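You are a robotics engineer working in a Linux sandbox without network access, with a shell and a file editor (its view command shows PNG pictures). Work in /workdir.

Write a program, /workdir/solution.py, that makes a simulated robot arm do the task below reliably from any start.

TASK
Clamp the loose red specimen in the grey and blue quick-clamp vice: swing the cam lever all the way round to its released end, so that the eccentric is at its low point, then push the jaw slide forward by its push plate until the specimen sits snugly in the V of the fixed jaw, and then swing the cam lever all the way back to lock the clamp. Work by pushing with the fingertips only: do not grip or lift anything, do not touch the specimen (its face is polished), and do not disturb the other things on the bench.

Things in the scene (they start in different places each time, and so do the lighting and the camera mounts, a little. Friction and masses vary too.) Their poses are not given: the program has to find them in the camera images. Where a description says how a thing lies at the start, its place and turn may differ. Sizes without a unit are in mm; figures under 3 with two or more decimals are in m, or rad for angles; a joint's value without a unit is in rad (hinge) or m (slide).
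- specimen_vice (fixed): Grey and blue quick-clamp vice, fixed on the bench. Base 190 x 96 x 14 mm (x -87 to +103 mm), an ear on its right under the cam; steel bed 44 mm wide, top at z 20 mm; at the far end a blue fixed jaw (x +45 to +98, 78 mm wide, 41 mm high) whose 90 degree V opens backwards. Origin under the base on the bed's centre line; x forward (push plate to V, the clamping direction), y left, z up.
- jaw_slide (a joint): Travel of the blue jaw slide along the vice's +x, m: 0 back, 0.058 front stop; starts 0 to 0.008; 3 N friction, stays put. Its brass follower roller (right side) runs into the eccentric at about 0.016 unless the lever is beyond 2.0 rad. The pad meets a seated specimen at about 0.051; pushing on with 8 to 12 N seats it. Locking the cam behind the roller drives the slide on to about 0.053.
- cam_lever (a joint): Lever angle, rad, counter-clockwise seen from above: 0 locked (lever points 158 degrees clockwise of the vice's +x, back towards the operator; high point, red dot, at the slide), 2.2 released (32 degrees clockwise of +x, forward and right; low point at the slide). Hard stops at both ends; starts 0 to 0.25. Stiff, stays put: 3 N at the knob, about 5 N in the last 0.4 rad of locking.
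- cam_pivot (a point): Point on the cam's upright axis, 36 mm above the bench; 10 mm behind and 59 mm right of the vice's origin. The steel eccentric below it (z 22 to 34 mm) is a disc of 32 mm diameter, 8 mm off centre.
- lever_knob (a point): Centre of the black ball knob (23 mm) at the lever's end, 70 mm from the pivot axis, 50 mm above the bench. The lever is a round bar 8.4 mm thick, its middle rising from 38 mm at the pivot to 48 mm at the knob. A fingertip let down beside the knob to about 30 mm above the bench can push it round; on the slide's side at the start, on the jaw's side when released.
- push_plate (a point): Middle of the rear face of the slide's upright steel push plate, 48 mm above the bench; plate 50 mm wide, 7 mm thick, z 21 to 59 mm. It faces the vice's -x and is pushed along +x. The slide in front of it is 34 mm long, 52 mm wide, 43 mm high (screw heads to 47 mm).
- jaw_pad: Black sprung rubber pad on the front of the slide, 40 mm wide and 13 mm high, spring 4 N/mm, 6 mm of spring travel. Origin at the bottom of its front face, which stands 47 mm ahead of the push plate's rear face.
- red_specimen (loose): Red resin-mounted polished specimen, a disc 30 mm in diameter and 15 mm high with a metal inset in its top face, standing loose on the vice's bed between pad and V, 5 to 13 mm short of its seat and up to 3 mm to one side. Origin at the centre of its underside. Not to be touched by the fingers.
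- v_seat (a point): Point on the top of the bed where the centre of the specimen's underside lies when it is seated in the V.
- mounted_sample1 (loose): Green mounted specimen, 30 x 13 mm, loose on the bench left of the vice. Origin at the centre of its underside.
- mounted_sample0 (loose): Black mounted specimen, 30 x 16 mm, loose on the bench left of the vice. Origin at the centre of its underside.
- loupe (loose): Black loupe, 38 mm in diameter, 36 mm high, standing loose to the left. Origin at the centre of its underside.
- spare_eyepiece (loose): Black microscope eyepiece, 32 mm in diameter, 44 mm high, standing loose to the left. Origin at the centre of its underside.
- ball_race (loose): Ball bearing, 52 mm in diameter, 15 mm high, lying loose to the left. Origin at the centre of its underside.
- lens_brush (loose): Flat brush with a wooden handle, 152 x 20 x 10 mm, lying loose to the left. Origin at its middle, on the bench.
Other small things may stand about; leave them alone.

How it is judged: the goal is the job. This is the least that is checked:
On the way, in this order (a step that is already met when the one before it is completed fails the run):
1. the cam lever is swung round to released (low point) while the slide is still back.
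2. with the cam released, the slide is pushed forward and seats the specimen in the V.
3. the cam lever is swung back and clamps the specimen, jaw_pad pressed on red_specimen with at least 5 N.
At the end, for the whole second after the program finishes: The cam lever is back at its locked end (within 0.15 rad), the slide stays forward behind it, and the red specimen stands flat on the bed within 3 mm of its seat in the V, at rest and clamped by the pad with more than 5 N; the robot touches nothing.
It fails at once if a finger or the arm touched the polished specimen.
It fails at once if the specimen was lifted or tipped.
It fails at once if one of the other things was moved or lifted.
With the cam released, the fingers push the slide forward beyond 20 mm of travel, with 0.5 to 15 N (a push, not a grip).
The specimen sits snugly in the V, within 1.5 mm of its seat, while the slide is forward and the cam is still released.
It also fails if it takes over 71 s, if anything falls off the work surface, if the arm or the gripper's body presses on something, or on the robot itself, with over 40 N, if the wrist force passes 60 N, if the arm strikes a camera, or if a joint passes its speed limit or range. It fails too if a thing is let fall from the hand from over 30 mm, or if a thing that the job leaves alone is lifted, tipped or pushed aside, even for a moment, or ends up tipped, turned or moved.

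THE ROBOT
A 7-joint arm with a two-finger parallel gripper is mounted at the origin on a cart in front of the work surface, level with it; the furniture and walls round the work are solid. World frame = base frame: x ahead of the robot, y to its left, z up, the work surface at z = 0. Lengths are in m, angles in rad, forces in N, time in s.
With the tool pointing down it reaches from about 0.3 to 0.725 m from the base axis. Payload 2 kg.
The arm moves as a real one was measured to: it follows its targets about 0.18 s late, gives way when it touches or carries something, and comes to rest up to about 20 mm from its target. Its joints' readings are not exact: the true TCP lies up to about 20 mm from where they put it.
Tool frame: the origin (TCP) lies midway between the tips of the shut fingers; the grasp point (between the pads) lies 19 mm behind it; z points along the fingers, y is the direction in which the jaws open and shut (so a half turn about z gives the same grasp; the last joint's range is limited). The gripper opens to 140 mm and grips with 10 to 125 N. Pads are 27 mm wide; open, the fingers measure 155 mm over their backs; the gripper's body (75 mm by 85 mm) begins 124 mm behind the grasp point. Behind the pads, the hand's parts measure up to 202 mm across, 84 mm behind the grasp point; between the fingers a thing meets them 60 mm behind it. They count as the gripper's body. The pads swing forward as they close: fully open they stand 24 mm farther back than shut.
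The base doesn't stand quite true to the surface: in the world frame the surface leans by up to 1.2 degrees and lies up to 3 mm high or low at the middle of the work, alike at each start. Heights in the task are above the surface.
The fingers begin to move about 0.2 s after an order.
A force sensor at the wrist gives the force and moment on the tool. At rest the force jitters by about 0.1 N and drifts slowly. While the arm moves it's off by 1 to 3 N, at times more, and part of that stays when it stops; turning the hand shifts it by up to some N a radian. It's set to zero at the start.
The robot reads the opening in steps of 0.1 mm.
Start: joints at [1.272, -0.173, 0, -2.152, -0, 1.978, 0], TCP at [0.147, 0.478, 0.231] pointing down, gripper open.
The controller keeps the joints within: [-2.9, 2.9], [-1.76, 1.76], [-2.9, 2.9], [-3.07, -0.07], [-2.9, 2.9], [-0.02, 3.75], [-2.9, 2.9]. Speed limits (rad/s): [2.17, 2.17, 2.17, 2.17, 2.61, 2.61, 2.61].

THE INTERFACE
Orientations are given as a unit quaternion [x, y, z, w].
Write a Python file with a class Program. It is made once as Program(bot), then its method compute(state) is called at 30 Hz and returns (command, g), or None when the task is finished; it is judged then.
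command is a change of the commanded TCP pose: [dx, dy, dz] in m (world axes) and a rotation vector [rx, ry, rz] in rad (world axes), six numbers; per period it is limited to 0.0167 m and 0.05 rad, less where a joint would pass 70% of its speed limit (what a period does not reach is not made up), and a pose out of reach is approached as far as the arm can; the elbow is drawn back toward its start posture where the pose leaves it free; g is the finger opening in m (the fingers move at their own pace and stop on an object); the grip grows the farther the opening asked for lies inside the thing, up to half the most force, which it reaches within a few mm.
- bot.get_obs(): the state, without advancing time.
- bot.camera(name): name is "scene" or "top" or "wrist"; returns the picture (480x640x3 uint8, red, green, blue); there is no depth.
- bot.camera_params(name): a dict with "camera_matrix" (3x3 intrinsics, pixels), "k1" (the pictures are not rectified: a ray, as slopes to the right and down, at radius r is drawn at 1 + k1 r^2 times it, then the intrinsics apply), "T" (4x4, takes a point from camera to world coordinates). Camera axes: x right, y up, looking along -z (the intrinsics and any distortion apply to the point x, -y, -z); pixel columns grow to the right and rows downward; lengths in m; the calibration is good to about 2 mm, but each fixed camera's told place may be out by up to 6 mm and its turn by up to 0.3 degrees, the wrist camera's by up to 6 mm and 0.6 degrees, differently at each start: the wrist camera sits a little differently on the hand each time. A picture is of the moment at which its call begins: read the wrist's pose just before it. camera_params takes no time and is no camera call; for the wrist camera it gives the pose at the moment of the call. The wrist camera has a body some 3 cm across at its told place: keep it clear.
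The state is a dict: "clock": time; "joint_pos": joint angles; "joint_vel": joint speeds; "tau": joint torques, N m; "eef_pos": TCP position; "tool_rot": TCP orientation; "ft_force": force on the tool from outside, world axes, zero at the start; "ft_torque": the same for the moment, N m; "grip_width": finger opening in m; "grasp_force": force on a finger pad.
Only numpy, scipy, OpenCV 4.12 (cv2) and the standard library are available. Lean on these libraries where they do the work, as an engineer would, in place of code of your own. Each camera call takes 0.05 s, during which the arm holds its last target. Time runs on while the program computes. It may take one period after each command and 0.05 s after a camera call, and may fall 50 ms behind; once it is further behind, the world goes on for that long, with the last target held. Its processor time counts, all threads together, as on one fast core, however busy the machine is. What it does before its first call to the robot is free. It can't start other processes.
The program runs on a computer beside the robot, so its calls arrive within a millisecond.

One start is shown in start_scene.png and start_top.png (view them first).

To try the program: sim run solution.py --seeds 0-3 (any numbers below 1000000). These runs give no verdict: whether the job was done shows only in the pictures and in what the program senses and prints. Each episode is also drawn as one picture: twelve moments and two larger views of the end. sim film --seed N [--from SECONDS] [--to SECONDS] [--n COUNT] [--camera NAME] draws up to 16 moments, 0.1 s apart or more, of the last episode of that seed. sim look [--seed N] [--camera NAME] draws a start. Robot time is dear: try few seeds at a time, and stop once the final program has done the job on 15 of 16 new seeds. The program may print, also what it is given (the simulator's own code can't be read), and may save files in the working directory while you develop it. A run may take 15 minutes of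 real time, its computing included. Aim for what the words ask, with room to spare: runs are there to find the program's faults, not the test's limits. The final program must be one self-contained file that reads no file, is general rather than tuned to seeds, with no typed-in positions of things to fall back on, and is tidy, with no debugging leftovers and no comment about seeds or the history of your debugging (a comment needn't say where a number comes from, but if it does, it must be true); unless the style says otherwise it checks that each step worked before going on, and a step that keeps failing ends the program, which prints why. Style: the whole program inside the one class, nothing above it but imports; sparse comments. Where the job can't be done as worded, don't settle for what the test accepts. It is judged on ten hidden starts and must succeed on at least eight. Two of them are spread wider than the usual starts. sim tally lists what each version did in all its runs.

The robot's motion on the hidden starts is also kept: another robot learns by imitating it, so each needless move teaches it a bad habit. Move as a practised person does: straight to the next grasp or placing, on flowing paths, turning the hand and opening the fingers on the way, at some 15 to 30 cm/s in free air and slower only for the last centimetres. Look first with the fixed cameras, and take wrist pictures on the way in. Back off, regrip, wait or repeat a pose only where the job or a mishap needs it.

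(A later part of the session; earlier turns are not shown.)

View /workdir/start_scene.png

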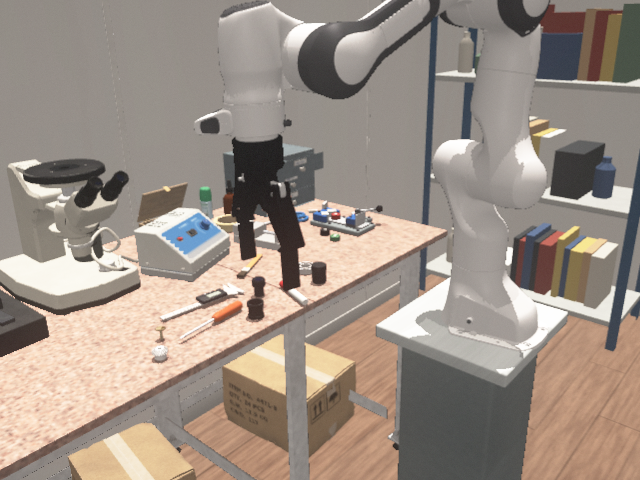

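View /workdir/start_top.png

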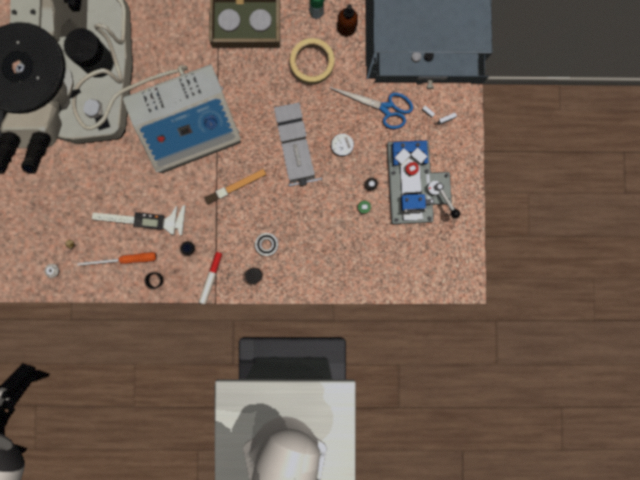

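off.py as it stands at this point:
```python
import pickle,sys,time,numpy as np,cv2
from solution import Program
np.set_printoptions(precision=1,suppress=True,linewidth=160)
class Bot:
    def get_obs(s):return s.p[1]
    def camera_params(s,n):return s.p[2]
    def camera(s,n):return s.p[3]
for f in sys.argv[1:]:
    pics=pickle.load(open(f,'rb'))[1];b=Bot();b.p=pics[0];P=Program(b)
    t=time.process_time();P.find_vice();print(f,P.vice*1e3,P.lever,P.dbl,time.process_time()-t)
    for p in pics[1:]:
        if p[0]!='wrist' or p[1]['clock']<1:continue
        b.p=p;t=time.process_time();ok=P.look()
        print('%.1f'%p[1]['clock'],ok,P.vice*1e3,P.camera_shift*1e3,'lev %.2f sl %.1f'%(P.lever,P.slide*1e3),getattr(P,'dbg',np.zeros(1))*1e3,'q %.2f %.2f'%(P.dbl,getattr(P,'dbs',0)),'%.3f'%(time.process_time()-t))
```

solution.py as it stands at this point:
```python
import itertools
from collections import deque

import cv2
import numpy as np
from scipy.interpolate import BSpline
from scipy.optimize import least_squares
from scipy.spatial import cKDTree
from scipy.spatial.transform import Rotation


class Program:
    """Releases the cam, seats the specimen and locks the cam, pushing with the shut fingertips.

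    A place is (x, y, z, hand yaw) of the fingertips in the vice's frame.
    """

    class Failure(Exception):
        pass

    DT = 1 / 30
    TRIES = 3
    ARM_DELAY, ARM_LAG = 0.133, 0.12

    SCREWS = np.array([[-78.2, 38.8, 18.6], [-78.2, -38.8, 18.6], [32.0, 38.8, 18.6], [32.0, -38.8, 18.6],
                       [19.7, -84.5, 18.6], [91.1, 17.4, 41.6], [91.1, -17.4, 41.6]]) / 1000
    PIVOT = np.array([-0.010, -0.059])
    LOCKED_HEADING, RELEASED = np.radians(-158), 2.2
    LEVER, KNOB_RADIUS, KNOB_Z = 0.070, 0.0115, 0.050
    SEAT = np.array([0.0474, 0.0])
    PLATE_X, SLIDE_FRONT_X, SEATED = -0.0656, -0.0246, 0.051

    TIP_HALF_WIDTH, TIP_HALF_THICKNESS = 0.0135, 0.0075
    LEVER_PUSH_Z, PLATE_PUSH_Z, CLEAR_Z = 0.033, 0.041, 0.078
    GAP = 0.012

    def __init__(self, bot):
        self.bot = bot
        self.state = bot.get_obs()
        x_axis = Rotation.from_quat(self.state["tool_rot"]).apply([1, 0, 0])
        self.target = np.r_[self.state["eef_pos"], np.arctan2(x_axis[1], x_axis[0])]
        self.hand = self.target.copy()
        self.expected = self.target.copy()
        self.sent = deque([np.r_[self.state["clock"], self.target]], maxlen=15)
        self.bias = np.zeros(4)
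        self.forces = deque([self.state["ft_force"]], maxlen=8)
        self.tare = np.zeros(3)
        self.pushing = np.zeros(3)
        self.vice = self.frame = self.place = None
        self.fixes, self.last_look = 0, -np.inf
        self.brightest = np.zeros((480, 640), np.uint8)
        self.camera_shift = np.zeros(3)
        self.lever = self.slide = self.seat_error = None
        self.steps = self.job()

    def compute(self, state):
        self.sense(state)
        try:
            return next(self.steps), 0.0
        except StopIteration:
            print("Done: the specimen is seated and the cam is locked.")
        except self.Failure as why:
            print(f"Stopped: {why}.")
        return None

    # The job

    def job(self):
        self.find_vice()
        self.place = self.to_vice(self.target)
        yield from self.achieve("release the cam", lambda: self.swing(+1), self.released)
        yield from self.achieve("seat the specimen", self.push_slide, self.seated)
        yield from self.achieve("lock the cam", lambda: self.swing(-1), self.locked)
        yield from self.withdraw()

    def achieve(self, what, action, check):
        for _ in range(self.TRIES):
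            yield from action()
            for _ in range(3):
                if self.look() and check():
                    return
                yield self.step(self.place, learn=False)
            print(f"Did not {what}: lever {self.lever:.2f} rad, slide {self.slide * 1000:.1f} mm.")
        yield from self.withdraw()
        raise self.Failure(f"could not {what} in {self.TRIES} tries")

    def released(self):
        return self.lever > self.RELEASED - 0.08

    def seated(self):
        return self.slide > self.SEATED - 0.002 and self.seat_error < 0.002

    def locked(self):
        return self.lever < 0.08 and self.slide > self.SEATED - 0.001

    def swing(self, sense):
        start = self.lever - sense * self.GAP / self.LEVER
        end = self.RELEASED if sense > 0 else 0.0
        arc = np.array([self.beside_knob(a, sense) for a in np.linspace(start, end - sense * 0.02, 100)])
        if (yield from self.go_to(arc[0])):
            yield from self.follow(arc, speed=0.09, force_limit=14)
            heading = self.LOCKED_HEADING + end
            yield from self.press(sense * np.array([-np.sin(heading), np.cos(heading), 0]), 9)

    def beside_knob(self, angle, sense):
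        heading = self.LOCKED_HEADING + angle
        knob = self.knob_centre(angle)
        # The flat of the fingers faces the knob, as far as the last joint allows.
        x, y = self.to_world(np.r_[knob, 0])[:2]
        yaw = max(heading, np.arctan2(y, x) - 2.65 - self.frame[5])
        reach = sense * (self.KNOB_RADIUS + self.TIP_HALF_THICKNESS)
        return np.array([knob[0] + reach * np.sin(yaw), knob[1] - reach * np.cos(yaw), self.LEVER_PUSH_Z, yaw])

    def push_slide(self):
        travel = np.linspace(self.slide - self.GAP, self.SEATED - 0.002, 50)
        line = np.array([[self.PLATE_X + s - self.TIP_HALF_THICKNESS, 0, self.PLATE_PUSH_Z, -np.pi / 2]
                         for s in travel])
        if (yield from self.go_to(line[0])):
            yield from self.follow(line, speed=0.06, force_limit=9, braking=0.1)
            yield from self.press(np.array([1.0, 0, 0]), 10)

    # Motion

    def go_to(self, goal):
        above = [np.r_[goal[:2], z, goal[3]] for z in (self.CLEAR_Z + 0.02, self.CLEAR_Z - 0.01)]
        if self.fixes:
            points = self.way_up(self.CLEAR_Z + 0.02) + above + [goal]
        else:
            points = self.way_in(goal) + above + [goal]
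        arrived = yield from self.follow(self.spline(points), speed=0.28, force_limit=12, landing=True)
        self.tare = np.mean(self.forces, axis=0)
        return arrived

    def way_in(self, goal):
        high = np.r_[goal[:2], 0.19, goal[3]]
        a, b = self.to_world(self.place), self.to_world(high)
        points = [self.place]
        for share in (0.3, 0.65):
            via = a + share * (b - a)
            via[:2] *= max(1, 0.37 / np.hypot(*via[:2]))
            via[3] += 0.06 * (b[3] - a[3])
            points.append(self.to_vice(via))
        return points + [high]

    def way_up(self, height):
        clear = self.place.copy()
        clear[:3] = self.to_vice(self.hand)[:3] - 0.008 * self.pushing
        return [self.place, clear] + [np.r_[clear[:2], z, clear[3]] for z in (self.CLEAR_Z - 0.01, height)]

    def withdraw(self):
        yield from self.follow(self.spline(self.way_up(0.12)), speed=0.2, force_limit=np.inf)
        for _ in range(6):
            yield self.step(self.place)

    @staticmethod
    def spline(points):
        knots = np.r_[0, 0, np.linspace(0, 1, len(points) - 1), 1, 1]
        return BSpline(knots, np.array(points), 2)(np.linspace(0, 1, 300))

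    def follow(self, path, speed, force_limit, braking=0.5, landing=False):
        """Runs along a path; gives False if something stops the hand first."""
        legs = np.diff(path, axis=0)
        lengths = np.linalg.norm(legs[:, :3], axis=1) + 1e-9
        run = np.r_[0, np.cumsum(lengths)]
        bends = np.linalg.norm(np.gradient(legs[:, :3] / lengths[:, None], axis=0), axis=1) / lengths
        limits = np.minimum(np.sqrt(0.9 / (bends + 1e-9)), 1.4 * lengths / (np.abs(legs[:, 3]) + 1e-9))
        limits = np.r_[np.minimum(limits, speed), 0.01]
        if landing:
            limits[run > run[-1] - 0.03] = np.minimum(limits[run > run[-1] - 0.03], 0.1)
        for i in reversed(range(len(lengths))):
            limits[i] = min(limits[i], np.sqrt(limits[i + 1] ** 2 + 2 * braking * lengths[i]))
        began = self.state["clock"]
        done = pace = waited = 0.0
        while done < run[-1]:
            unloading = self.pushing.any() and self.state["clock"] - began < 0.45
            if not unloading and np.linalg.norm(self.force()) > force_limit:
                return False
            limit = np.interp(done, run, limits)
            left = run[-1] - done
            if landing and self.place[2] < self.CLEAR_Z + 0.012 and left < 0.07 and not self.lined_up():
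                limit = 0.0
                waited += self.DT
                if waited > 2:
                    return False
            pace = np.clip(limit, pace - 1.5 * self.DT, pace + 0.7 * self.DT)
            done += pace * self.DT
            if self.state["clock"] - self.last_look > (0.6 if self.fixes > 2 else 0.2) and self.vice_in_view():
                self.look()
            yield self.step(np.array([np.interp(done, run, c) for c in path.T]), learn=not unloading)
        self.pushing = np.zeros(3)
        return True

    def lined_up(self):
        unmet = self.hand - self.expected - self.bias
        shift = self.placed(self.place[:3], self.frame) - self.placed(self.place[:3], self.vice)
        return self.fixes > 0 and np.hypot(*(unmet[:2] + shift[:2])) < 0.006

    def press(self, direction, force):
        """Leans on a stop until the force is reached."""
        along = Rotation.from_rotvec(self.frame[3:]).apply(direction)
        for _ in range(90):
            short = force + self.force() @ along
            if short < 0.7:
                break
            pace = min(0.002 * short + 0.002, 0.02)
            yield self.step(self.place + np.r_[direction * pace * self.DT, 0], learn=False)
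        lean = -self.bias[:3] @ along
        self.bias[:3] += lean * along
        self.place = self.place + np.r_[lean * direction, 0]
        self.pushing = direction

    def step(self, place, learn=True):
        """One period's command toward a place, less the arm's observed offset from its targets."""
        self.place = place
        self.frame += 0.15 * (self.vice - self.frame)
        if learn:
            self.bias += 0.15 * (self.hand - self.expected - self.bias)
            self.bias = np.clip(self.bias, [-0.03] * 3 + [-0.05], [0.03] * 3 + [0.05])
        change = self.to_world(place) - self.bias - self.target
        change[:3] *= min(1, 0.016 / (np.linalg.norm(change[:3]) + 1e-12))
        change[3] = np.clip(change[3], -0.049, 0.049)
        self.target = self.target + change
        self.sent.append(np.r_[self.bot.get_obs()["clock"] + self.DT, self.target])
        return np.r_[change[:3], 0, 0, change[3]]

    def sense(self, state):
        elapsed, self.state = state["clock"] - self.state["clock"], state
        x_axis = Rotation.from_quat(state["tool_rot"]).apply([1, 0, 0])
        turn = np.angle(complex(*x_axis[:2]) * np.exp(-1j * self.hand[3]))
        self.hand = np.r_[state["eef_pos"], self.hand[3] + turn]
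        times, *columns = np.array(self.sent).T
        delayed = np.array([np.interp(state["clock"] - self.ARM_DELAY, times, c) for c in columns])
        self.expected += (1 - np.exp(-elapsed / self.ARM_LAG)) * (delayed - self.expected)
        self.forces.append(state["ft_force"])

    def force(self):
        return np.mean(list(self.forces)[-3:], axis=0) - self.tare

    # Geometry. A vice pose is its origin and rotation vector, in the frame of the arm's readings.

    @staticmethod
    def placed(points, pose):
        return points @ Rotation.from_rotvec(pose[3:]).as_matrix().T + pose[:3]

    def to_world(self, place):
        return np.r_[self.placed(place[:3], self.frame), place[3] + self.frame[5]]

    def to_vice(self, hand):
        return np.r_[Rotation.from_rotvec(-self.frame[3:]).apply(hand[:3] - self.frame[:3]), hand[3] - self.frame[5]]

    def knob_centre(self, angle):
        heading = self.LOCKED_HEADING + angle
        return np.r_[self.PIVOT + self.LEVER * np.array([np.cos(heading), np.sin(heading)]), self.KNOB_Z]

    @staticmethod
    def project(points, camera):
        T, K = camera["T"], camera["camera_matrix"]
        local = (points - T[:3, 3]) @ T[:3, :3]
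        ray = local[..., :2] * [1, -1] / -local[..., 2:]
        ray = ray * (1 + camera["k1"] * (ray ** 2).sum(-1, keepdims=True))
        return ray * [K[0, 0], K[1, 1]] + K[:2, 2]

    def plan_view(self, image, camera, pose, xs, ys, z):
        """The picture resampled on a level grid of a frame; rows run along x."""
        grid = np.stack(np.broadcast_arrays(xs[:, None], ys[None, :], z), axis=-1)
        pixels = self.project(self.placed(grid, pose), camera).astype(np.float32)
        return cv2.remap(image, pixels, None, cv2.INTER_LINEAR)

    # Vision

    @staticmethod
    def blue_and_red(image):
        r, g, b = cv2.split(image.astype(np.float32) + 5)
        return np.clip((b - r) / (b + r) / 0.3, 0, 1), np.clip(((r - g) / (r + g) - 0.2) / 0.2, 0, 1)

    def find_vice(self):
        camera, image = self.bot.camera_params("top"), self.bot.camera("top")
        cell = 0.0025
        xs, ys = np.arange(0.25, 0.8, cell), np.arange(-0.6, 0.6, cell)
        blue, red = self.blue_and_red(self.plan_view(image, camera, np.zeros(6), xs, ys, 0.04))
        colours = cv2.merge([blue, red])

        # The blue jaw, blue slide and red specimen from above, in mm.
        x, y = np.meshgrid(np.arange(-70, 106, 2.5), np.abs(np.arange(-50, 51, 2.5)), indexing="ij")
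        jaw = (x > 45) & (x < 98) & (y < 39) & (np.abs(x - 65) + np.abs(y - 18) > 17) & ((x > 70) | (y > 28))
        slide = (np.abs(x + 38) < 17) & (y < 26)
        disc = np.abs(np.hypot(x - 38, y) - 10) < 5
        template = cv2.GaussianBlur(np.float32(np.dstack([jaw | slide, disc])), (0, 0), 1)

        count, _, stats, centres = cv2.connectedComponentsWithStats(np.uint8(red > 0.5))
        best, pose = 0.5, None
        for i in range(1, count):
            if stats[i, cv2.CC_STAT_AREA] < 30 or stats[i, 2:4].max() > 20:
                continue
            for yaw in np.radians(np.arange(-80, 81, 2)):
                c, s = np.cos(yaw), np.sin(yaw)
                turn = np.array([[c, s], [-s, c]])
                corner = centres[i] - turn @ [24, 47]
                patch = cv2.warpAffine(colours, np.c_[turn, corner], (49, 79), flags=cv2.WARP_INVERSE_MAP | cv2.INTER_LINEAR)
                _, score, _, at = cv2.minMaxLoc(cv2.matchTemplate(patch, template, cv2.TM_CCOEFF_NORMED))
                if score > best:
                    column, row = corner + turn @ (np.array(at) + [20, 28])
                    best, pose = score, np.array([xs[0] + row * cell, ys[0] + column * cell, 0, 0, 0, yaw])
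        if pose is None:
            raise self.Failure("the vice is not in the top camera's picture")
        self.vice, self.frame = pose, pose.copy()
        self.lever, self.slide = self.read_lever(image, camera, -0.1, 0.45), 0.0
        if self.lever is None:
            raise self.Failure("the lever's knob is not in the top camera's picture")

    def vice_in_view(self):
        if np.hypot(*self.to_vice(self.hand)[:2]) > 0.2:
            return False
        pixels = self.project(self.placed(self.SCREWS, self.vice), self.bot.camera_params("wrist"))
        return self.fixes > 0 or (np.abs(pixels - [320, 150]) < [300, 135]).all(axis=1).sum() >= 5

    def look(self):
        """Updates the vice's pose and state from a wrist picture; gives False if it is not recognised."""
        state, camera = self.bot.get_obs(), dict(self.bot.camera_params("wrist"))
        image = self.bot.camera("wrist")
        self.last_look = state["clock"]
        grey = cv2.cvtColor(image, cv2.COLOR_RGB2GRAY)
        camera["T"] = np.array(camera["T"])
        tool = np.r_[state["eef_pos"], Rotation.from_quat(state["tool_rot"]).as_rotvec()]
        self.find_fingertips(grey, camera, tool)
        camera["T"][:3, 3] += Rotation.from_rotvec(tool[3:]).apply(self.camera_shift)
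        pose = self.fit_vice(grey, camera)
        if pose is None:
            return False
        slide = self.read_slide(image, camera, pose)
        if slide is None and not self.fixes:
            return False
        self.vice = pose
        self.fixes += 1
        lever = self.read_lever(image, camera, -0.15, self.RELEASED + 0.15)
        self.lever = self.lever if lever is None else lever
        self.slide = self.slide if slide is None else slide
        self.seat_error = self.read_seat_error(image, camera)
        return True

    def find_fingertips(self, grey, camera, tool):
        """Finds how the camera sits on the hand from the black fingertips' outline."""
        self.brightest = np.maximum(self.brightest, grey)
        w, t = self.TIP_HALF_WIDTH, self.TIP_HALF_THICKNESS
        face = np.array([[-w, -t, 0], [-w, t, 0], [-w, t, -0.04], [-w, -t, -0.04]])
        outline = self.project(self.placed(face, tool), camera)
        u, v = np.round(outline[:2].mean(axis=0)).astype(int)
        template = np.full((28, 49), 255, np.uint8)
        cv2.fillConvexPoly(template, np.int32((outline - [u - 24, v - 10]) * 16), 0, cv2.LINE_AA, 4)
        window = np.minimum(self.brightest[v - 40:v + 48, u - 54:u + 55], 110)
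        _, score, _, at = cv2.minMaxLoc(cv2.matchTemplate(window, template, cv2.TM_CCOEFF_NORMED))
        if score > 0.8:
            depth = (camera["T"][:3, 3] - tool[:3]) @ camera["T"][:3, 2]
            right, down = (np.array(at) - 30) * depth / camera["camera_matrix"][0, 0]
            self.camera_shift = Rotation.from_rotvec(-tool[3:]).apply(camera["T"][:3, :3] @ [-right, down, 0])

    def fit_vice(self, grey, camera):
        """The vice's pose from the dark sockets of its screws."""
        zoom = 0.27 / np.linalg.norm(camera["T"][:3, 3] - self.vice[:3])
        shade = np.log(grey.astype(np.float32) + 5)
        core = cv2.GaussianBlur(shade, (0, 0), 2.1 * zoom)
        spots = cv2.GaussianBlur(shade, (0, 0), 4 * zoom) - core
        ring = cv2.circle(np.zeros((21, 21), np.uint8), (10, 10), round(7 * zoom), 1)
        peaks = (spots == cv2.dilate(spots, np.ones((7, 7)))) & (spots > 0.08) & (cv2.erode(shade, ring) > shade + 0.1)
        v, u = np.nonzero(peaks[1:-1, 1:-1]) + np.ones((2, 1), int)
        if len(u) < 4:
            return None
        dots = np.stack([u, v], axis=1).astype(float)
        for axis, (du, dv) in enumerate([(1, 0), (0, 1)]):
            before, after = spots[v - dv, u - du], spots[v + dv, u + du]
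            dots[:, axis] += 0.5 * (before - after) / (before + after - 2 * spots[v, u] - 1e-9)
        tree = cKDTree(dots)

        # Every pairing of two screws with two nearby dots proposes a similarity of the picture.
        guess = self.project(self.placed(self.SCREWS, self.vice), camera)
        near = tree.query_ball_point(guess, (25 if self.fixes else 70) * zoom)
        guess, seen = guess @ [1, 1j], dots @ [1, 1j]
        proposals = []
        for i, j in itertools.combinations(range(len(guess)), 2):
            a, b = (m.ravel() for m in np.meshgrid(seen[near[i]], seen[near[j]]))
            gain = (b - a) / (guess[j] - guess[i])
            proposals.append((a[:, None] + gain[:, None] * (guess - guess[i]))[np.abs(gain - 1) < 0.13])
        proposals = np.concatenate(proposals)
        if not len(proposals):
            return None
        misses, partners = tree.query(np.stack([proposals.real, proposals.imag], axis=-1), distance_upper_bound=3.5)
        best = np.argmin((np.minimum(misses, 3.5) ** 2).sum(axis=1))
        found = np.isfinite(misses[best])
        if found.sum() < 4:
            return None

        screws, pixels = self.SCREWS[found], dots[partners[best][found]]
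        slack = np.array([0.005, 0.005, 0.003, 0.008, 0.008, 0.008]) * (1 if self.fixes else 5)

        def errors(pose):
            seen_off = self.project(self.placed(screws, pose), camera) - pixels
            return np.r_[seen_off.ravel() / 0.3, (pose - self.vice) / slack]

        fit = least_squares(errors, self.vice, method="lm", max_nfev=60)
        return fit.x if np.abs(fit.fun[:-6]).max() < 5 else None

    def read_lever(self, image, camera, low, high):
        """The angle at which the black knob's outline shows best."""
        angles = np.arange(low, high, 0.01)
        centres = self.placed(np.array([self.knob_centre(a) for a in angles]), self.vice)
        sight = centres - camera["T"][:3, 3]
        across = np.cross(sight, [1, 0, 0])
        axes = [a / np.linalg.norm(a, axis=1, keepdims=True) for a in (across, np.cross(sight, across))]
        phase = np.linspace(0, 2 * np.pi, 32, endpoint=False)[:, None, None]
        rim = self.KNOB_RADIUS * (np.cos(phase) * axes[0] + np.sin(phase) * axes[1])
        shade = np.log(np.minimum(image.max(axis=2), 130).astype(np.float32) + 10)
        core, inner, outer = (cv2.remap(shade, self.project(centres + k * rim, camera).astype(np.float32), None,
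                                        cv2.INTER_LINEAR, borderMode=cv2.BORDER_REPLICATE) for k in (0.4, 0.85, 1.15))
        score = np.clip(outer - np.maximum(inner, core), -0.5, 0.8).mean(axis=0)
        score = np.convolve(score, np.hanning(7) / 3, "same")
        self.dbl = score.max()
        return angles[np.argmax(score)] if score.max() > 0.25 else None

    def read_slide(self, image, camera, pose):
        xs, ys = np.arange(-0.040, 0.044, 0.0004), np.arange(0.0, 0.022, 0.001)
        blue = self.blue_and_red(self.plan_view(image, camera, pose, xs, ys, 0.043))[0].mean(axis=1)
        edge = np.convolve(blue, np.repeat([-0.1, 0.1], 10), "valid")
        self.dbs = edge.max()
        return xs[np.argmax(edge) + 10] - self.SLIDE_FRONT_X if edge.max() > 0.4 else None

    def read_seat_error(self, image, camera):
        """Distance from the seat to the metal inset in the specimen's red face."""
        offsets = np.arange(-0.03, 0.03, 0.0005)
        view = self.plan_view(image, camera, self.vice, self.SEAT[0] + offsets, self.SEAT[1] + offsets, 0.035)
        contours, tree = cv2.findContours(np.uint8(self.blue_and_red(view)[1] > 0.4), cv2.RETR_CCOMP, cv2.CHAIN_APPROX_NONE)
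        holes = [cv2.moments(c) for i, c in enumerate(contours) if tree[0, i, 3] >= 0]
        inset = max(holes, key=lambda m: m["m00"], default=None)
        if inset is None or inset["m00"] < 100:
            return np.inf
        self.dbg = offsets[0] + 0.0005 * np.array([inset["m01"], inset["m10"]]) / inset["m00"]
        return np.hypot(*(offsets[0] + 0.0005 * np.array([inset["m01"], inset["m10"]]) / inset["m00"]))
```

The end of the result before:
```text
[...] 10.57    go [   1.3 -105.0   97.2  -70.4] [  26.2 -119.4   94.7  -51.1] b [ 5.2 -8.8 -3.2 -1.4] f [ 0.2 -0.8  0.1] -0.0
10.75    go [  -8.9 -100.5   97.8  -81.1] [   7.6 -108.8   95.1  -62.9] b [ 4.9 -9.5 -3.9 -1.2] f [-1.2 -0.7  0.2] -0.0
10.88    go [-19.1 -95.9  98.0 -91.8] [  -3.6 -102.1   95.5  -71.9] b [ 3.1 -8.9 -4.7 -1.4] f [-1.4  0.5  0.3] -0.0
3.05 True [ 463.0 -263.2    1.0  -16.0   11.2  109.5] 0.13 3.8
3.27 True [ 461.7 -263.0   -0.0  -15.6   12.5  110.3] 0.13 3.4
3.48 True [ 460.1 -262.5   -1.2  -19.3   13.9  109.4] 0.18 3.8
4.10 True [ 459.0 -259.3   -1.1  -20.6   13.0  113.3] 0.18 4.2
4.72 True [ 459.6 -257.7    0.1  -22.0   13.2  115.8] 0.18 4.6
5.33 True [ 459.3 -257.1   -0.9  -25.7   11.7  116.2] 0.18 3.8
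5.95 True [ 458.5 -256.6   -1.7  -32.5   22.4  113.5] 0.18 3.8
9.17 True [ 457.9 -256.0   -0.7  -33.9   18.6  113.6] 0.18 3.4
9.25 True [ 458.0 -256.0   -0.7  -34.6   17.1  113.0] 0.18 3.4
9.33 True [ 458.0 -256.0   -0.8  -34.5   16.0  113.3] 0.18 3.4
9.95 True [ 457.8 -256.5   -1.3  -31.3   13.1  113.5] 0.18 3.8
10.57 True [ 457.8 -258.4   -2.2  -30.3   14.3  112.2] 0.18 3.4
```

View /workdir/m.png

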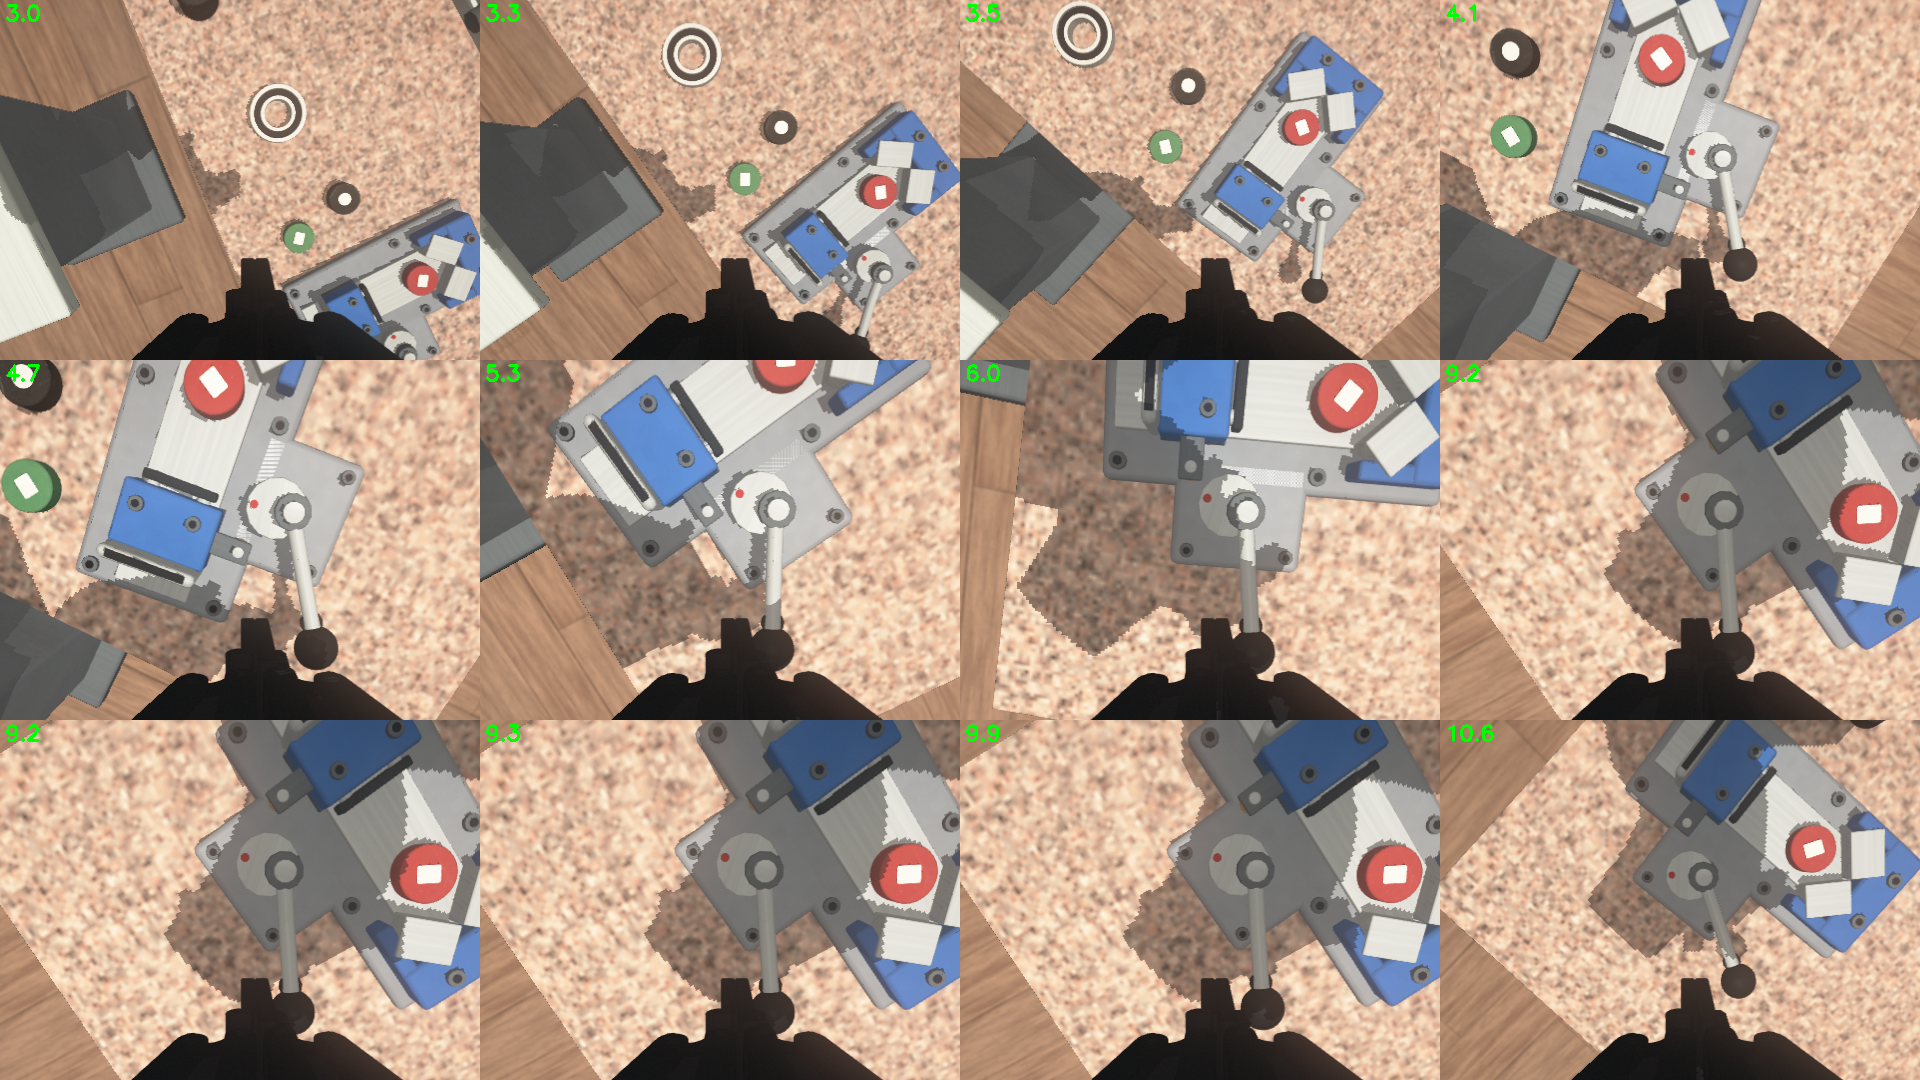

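```bash
cd /workdir; python3 - <<'E'
import re
s=open('solution.py').read()
a=s.index("    def read_lever(");b=s.index("    def read_slide(")
s=s[:a]+'''    def read_lever(self, image, camera):
        """The lever's angle from the red dot on the eccentric."""
        offsets = np.arange(-0.025, 0.025, 0.0004)
        view = self.plan_view(image, camera, self.vice, self.PIVOT[0] + offsets, self.PIVOT[1] + offsets, 0.034)
        spokes = offsets[:, None] + 1j * offsets
        red = self.blue_and_red(view)[1] * (np.abs(np.abs(spokes) - 0.019) < 0.005)
        count, labels, stats, _ = cv2.connectedComponentsWithStats(np.uint8(red > 0.3))
        if count < 2 or not 25 < stats[1:, cv2.CC_STAT_AREA].max() < 200:
            return None
        dot = spokes[labels == 1 + np.argmax(stats[1:, cv2.CC_STAT_AREA])].mean()
        self.dbl = abs(dot) * 1e3
        return (np.angle(dot) - self.DOT_HEADING + 2) % (2 * np.pi) - 2

'''+s[b:]
s=s.replace("self.read_lever(image, camera, -0.15, self.RELEASED + 0.15)","self.read_lever(image, camera)")
a=s.index("        self.lever, self.slide = self.read_lever");b=s.index("\n    def vice_in_view")
s=s[:a]+s[b:]
s=s.replace("        self.lever = self.slide = self.seat_error = None\n","        self.lever, self.slide, self.seat_error = 0.0, 0.0, np.inf\n")
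s=s.replace("LOCKED_HEADING, RELEASED = np.radians(-158), 2.2","LOCKED_HEADING, DOT_HEADING, RELEASED = np.radians(-158), np.radians(90), 2.2")
open('solution.py','w').write(s)
s=open('off.py').read().replace("P.lever,P.dbl,time","time").replace("P.dbl,get","getattr(P,'dbl',0),get").replace("lev %.2f","lev %.3f")
open('off.py','w').write(s)
E
python3 off.py d/r_34803.pk
cat > tri.py <<'E'
import pickle,numpy as np,cv2
from scipy.optimize import least_squares as LS
G=[]
exec(open('solution.py').read().replace("        return fit.x if","        G.append((camera,dots,fit.x))\n        return fit.x if"))
import io,contextlib
with contextlib.redirect_stdout(io.StringIO()): exec(open('off.py').read().replace('from solution import Program',''))
np.set_printoptions(precision=2)
for p0 in list(Program.SCREWS)+[np.array([-.031,-.0845,.0186])]:
  for rad in (10,2):
    ob=[]
    for c,D,x in G:
        d=np.linalg.norm(D-Program.project(Program.placed(p0,x),c),axis=1)
        if d.min()<rad: ob.append((c,D[d.argmin()],x))
    r=LS(lambda p:np.concatenate([Program.project(Program.placed(p,x),c)-u for c,u,x in ob]),p0,loss='cauchy',f_scale=.5);p0=r.x
  print(len(ob),len(G),p0*1e3,np.std(r.fun))
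E
python3 tri.py d/r_34803.pk d/p1_4440.pk
```

```text
d/r_34803.pk [ 451.4 -236.8    0.     0.     0.   139.6] 0.11345771999999998
3.0 True [ 463.  -263.2    1.   -16.    11.2  109.5] [-4.9 -6.1  1.1] lev 0.100 sl 3.8 [-10.7  -0.6] q 18.94 0.90 0.013
3.3 True [ 461.7 -263.    -0.   -15.6   12.5  110.3] [-4.9 -6.1  1.1] lev 0.102 sl 3.4 [-10.8  -0.5] q 19.12 0.90 0.010
3.5 True [ 460.1 -262.5   -1.2  -19.3   13.9  109.4] [-4.9 -6.1  1.1] lev 0.101 sl 3.8 [-10.9  -0.5] q 19.11 0.91 0.010
4.1 True [ 459.  -259.3   -1.1  -20.6   13.   113.3] [-4.9 -6.1  1.1] lev 0.098 sl 4.2 [-10.8  -0.4] q 19.12 0.90 0.011
4.7 True [ 459.6 -257.7    0.1  -22.    13.2  115.8] [-4.9 -6.1  1.1] lev 0.097 sl 4.6 [-10.8  -0.4] q 19.05 0.91 0.012
5.3 True [ 459.3 -257.1   -0.9  -25.7   11.7  116.2] [-4.9 -6.1  1.1] lev 0.525 sl 3.8 [-10.8  -0.4] q 18.66 0.91 0.012
6.0 True [ 458.5 -256.6   -1.7  -32.5   22.4  113.5] [-4.9 -6.1  1.1] lev 1.371 sl 3.8 [-10.9  -0.2] q 19.13 0.33 0.011
9.2 True [ 457.9 -256.    -0.7  -33.9   18.6  113.6] [-4.9 -6.1  1.1] lev 2.291 sl 3.4 [-10.8  -0.4] q 20.24 0.92 0.011
9.2 True [ 458.  -256.    -0.7  -34.6   17.1  113. ] [-4.9 -6.1  1.1] lev 2.293 sl 3.4 [-10.8  -0.4] q 20.31 0.92 0.011
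9.3 True [ 458.  -256.    -0.8  -34.5   16.   113.3] [-4.9 -6.1  1.1] lev 2.294 sl 3.4 [-10.8  -0.4] q 20.29 0.91 0.011
9.9 True [ 457.8 -256.5   -1.3  -31.3   13.1  113.5] [-4.9 -6.1  1.1] lev 2.292 sl 3.8 [-10.7  -0.4] q 20.19 0.91 0.010
10.6 True [ 457.8 -258.4   -2.2  -30.3   14.3  112.2] [-4.9 -6.1  1.1] lev 2.285 sl 3.4 [-10.8  -0.4] q 20.24 0.88 0.010
11.2 True [ 458.6 -259.4   -1.8  -28.8   10.3  113.5] [-4.9 -6.1  1.1] lev 2.286 sl 3.8 [-10.7  -0.4] q 20.19 0.89 0.010
11.8 True [ 458.8 -259.4   -1.4  -24.    10.5  113.2] [-4.9 -6.1  1.1] lev 2.293 sl 4.6 [-10.7  -0.5] q 20.05 0.91 0.010
12.4 True [ 459.3 -258.1   -0.5  -31.7   14.   115.2] [-4.9 -6.1  1.1] lev 2.297 sl 4.2 [-10.6  -0.7] q 20.14 0.94 0.011
13.0 False [ 459.3 -258.1   -0.5  -31.7   14.   115.2] [-4.9 -6.1  1.1] lev 2.297 sl 4.2 [-10.6  -0.7] q 20.14 0.94 0.006
13.7 True [ 458.6 -256.9   -1.6  -32.1   13.4  114.7] [-4.9 -6.1  1.1] lev 2.292 sl 3.8 [-10.6  -0.4] q 20.07 0.67 0.011
14.3 True [ 458.  -256.5   -1.7  -29.9   13.7  113.8] [-4.9 -6.1  1.1] lev 2.289 sl 3.8 [-10.7  -0.4] q 20.18 0.77 0.011
17.5 True [ 458.2 -256.    -1.1  -28.9   12.1  114. ] [-4.9 -6.1  1.1] lev 2.292 sl 3.8 [-10.7  -0.3] q 20.20 0.91 0.011
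17.6 True [ 458.2 -255.9   -1.1  -28.9   11.7  114. ] [-4.9 -6.1  1.1] lev 2.293 sl 3.8 [-10.7  -0.3] q 20.21 0.92 0.011
17.6 True [ 458.2 -255.9   -1.2  -28.6   11.4  114.2] [-4.9 -6.1  1.1] lev 2.290 sl 3.8 [-10.7  -0.3] q 20.25 0.92 0.011
18.3 True [ 457.9 -256.6   -1.3  -32.4   11.4  112.9] [-4.9 -6.1  1.1] lev 2.293 sl 3.8 [-10.7  -0.3] q 20.15 0.91 0.011
18.9 True [ 457.9 -258.5   -2.3  -31.4   11.9  111.1] [-4.9 -6.1  1.1] lev 2.288 sl 3.4 [-10.7  -0.4] q 20.24 0.87 0.011
19.5 False [ 457.9 -258.5   -2.3  -31.4   11.9  111.1] [-4.9 -6.1  1.1] lev 2.288 sl 3.4 [-10.7  -0.4] q 20.24 0.87 0.007
20.1 True [ 458.8 -259.4   -1.3  -28.    12.7  112.9] [-4.9 -6.1  1.1] lev 2.292 sl 4.2 [-10.8  -0.5] q 20.19 0.91 0.011
20.7 True [ 459.4 -258.2   -0.2  -29.8   13.   115. ] [-4.9 -6.1  1.1] lev 2.293 sl 4.2 [-10.7  -0.6] q 20.14 0.94 0.010
21.4 True [ 459.3 -257.6    0.1  -26.     1.7  112. ] [-4.9 -6.1  1.1] lev 2.302 sl 4.2 [-10.7  -0.6] q 19.59 0.92 0.010
22.0 True [ 458.6 -256.9   -1.7  -29.7    8.3  114.6] [-4.9 -6.1  1.1] lev 2.294 sl 3.8 [-10.5  -0.4] q 19.97 0.68 0.010
22.6 True [ 458.1 -256.4   -1.7  -28.4   11.3  113.6] [-4.9 -6.1  1.1] lev 2.289 sl 3.8 [-10.7  -0.3] q 20.11 0.78 0.011
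25.8 True [ 458.3 -255.9   -1.1  -29.6   13.   113.8] [-4.9 -6.1  1.1] lev 2.292 sl 3.4 [-10.7  -0.3] q 20.28 0.91 0.011
25.9 True [ 458.3 -255.9   -1.1  -30.9   11.9  114. ] [-4.9 -6.1  1.1] lev 2.292 sl 3.8 [-10.7  -0.3] q 20.30 0.91 0.011
26.0 True [ 458.3 -255.9   -1.2  -30.2   10.6  114.3] [-4.9 -6.1  1.1] lev 2.292 sl 3.8 [-10.7  -0.3] q 20.30 0.91 0.011
26.6 True [ 457.9 -256.5   -1.4  -31.8   10.8  113.2] [-4.9 -6.1  1.1] lev 2.293 sl 3.8 [-10.7  -0.4] q 20.29 0.91 0.011
27.2 True [ 457.6 -259.1   -2.8  -31.1   12.   109.9] [-4.9 -6.1  1.1] lev 2.294 sl 3.4 [-10.8  -0.4] q 20.14 0.85 0.010
29 49 [-78.21  38.77  18.61] 0.08309974634185699
39 49 [-78.19 -38.79  18.58] 0.1277850523094387
43 49 [31.98 38.79 18.62] 0.08096478425865979
48 49 [ 32.01 -38.74  18.48] 0.1709919360954884
35 49 [ 19.67 -84.54  18.75] 0.2597923051618643
34 49 [91.11 17.34 41.64] 0.09163114939789835
39 49 [ 91.13 -17.36  41.56] 0.10541614585695067
28 49 [-37.3  -84.87  17.28] 0.2739927412357054
```

```bash
cd /workdir; cat > geo.py <<'E'
import pickle,numpy as np,cv2,sys
from scipy.optimize import least_squares as LS
G=[]
exec(open('solution.py').read().replace("        self.fixes += 1\n","        self.fixes += 1;G.append((camera,image,pose,state['clock']))\n"))
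import io,contextlib
with contextlib.redirect_stdout(io.StringIO()): exec(open('off.py').read().replace('from solution import Program',''))
np.set_printoptions(precision=2,suppress=True)
pr=lambda p,g:Program.project(Program.placed(p,g[2]),g[0])
def edges(g,pts,nrm,ch,w=.0025):
    im=ch(g[1]);s=np.linspace(-w,w,41)
    uv=pr(pts[:,None]+s[:,None]*nrm[:,None],g).astype(np.float32)
    pf=cv2.remap(im,uv,None,cv2.INTER_LINEAR);d=np.abs(np.gradient(pf,axis=1))**2
    ok=(uv[...,1].min(1)>2)&(np.ptp(pf,axis=1)>.1)
    return ((d*s).sum(1)/(d.sum(1)+1e-9)),ok
chroma=lambda im:((im[...,0]*1.-im[...,2])/(im[...,0]*1.+im[...,2]+1)).astype(np.float32)
# circle / edge offsets against nominal geometry, per view
for g in G[::2]:
    out=[]
    for p0,p1,n in [((-.07,.048,.013),(.04,.048,.013),(0,1,0)),((-.075,-.048,.013),(-.055,-.048,.013),(0,-1,0)),((.035,-.048,.013),(.09,-.048,.013),(0,-1,0)),((-.087,-.04,.013),(-.087,.04,.013),(-1,0,0)),((.098,-.03,.04),(.098,.03,.04),(1,0,0)),((.08,.039,.04),(.095,.039,.04),(0,1,0)),((.08,-.039,.04),(.095,-.039,.04),(0,-1,0))]:
        e,ok=edges(g,np.linspace(p0,p1,30),np.tile(n,(30,1))*1.,chroma,.004)
        out.append(np.median(e[ok])*1e3 if ok.sum()>10 else np.nan)
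    cam=np.linalg.inv(Rotation.from_rotvec(g[2][3:]).as_matrix())@(g[0]['T'][:3,3]-g[2][:3])
    print('%.1f'%g[3],np.array(out),(cam*1e3).round())
g=G[2];o=[]
for g in (G[2],G[-8]):
  xs=np.arange(-.1,.11,.00025);ys=np.arange(-.11,.06,.00025)
  v=P.plan_view(g[1],g[0],g[2],xs,ys,.014)[...,::-1].copy()
  f=lambda x,y:(int((y+.11)/.00025),int((x+.1)/.00025))
  cv2.rectangle(v,f(-.087,-.048),f(.103,.048),(0,255,0));o.append(v)
cv2.imwrite('m.png',np.hstack(o))
E
python3 geo.py d/r_34803.pk d/p1_4440.pk
```

View /workdir/m.png

```text
3.0 [  nan   nan  1.7    nan  0.67  2.22 -2.56] [-58. 188. 423.]
3.5 [ 0.98 -0.01 -2.44 -0.26  0.96  0.95 -0.6 ] [-28.  56. 414.]
4.7 [-0.2   0.61  0.5  -0.56   nan   nan   nan] [ -9. -39. 263.]
6.0 [  nan  1.23  0.88 -0.29 -0.02   nan  1.47] [-38. -60. 257.]
9.2 [-0.43  1.92  1.5    nan -0.   -1.96  2.17] [-30. -75. 254.]
9.9 [-0.45  2.04  1.82   nan  0.02 -2.12  1.74] [-32. -82. 262.]
11.2 [ 0.24  0.53  0.36 -0.17  0.48  0.    0.03] [-22. -21. 324.]
12.4 [ 0.07  0.59  0.5  -0.54   nan   nan   nan] [-17. -38. 274.]
14.3 [  nan  1.62  1.45   nan -0.24 -1.99  2.07] [-39. -69. 256.]
17.6 [-0.47  1.82  1.52   nan -0.02 -1.98  2.31] [-29. -72. 254.]
18.3 [-0.34  2.    1.74   nan -0.08 -1.94  1.74] [-33. -82. 260.]
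20.1 [ 0.11  0.69  0.27 -0.35   nan   nan  0.19] [ -8. -26. 317.]
21.4 [-0.09  0.7   0.04 -0.5    nan   nan   nan] [-20. -41. 263.]
22.6 [  nan  1.61  1.41   nan -0.32 -2.03  2.07] [-39. -68. 256.]
25.9 [-0.45  1.8   1.51   nan -0.08 -1.99  2.45] [-29. -73. 254.]
26.6 [-0.36  2.05  1.78   nan -0.05 -2.09  1.82] [-33. -81. 259.]
5.6 [ 0.62  0.2   0.12 -0.03   nan   nan -0.38] [-47.  11. 391.]
6.9 [ 0.56  0.13  0.07 -0.1    nan   nan   nan] [-42.   5. 339.]
8.3 [ 0.53  0.11  0.04 -0.12   nan   nan -0.15] [-44.  10. 334.]
9.7 [-0.04  0.68  0.58 -0.18  0.29   nan  0.36] [-38. -34. 328.]
10.9 [ 0.13  0.45  0.53 -0.29  0.46  0.04  0.33] [-31. -24. 330.]
12.3 [ 0.33  0.33  0.24 -0.34  0.43 -0.21 -0.12] [-35.  -7. 325.]
13.7 [ 2.3    nan  0.42  0.45 -0.38  1.44 -2.12] [-99.  99. 331.]
15.0 [ 2.3    nan  0.94  0.36  0.3   1.53 -2.08] [-56.  98. 334.]
```

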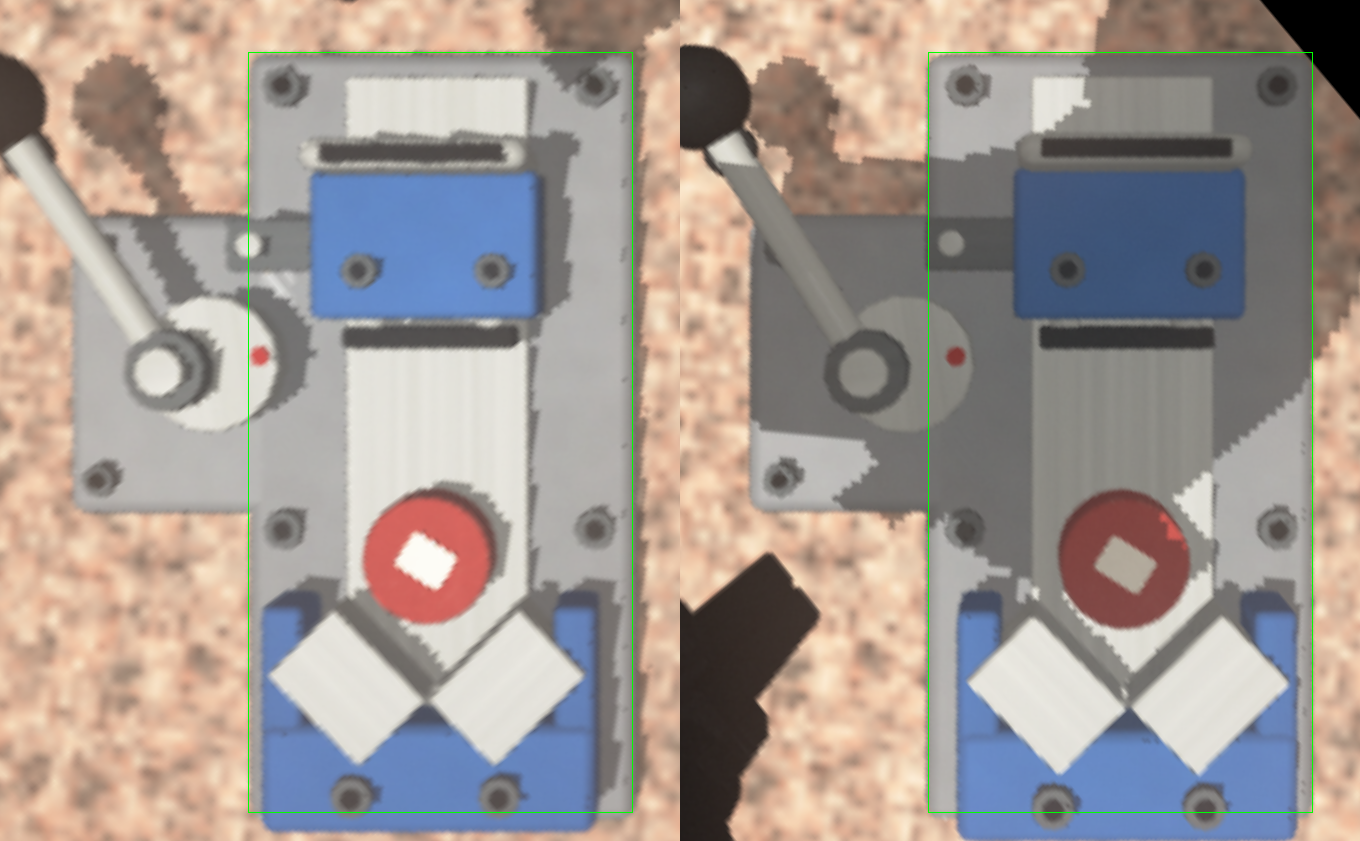

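```bash
cd /workdir; python3 - <<'E'
s=open('solution.py').read()
a=s.index("    SCREWS =");b=s.index("    LOCKED_HEADING,")
s=s[:a]+'''    SCREWS = np.array([[-78.5, 38.8, 20], [-78.5, -38.8, 20], [31.7, 38.8, 20], [31.7, -38.8, 20],
                       [19.4, -84.6, 20], [-37.6, -84.8, 19], [90.8, 17.4, 43], [90.8, -17.4, 43]]) / 1000
    PIVOT = np.array([-0.0095, -0.0597])
'''+s[b:]
s=s.replace("[-np.sin(heading), np.cos(heading), 0]), 9)","[-np.sin(heading), np.cos(heading), 0]), 6 if sense > 0 else 9)")
s=s.replace("yield from self.follow(arc, speed=0.09, force_limit=14)","yield from self.follow(arc, speed=0.095, force_limit=14, end_speed=0.025)")
s=s.replace("speed=0.06, force_limit=9, braking=0.1)","speed=0.06, force_limit=9, end_speed=0.025)")
s=s.replace("force_limit, braking=0.5, landing=False","force_limit, end_speed=0.01, landing=False").replace("speed), 0.01]","speed), end_speed]")
s=s.replace("        for i in reversed(range(len(lengths))):","        braking = 0.5 if landing else 0.15\n        for i in reversed(range(len(lengths))):")
a=s.index("            short = force +");b=s.index("        lean = ")
s=s[:a]+'''            felt = Rotation.from_rotvec(-self.frame[3:]).apply(self.force())
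            short = force + felt @ direction
            if short < 0.5:
                break
            sideways = felt - (felt @ direction) * direction
            velocity = direction * min(0.004 * short + 0.004, 0.03) + np.clip(0.002 * sideways, -0.01, 0.01)
            yield self.step(self.place + np.r_[velocity * self.DT, 0], learn=False)
'''+s[b:]
open('solution.py','w').write(s)
E
cat solution.py wrap.txt > dev.py; sim run dev.py --seeds 0-1
```

```text
seed 0: ran (21.24 s, 0.09 s of it while the program computed)
  peaks (forces smoothed over 0.04 s; joint_speed as a share of its limit): {'wrist_N': 10.42, 'joint_speed': 0.61}
  printed:
    press 6.7-7.9 [-3.9 -4.1  1.2] [  41.  -113.4   33.2]
        release the cam lever 2.24 slide 3.0 [-6.5  3.2] 7.3
    press 11.3-12.8 [-8.9  3.5  2.1] [-23.2  -1.6  41.6]
        seat the specimen lever 2.25 slide 51.8 [ 0.3 -0.7] 0.8
    press 17.5-18.3 [-2.5 -8.6 -0.7] [ -71.6 -105.    32.6]
        lock the cam lever -0.02 slide 52.2 [0.  0.4] inf
    Done: the specimen is seated and the cam is locked.
    d/r_35118.pk vice [ 508.3 -208.4   -1.4  -20.2   13.  -398. ] shift [-5.4 -0.6  1.2] looks 25 bad 4
seed 1: ran (20.56 s, 0.07 s of it while the program computed)
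  peaks (forces smoothed over 0.04 s; joint_speed as a share of its limit): {'wrist_N': 10.09, 'joint_speed': 0.51}
  printed:
    press 6.7-7.5 [-2.2 -5.3  0.7] [  41.  -114.    32.6]
        release the cam lever 2.23 slide 3.4 [-10.7   0.2] 10.7
    press 10.9-11.9 [-9.3 -1.7  1.8] [-22.9   0.2  40.2]
        seat the specimen lever 2.25 slide 51.0 [ 0.2 -0.4] 0.5
    press 16.5-17.5 [ 2.7 -8.3 -1.9] [ -71.8 -106.4   31.3]
        lock the cam lever -0.03 slide 52.2 [0.2 0.5] inf
    Done: the specimen is seated and the cam is locked.
    d/r_34803.pk vice [ 458.1 -259.1   -3.3  -26.1   14.2  112.8] shift [-4.9 -6.1  1.1] looks 25 bad 1
seed 0 drawn, picture: /workdir/pics/film_6_0.png
seed 1 drawn, picture: /workdir/pics/film_6_1.png
2 run
```

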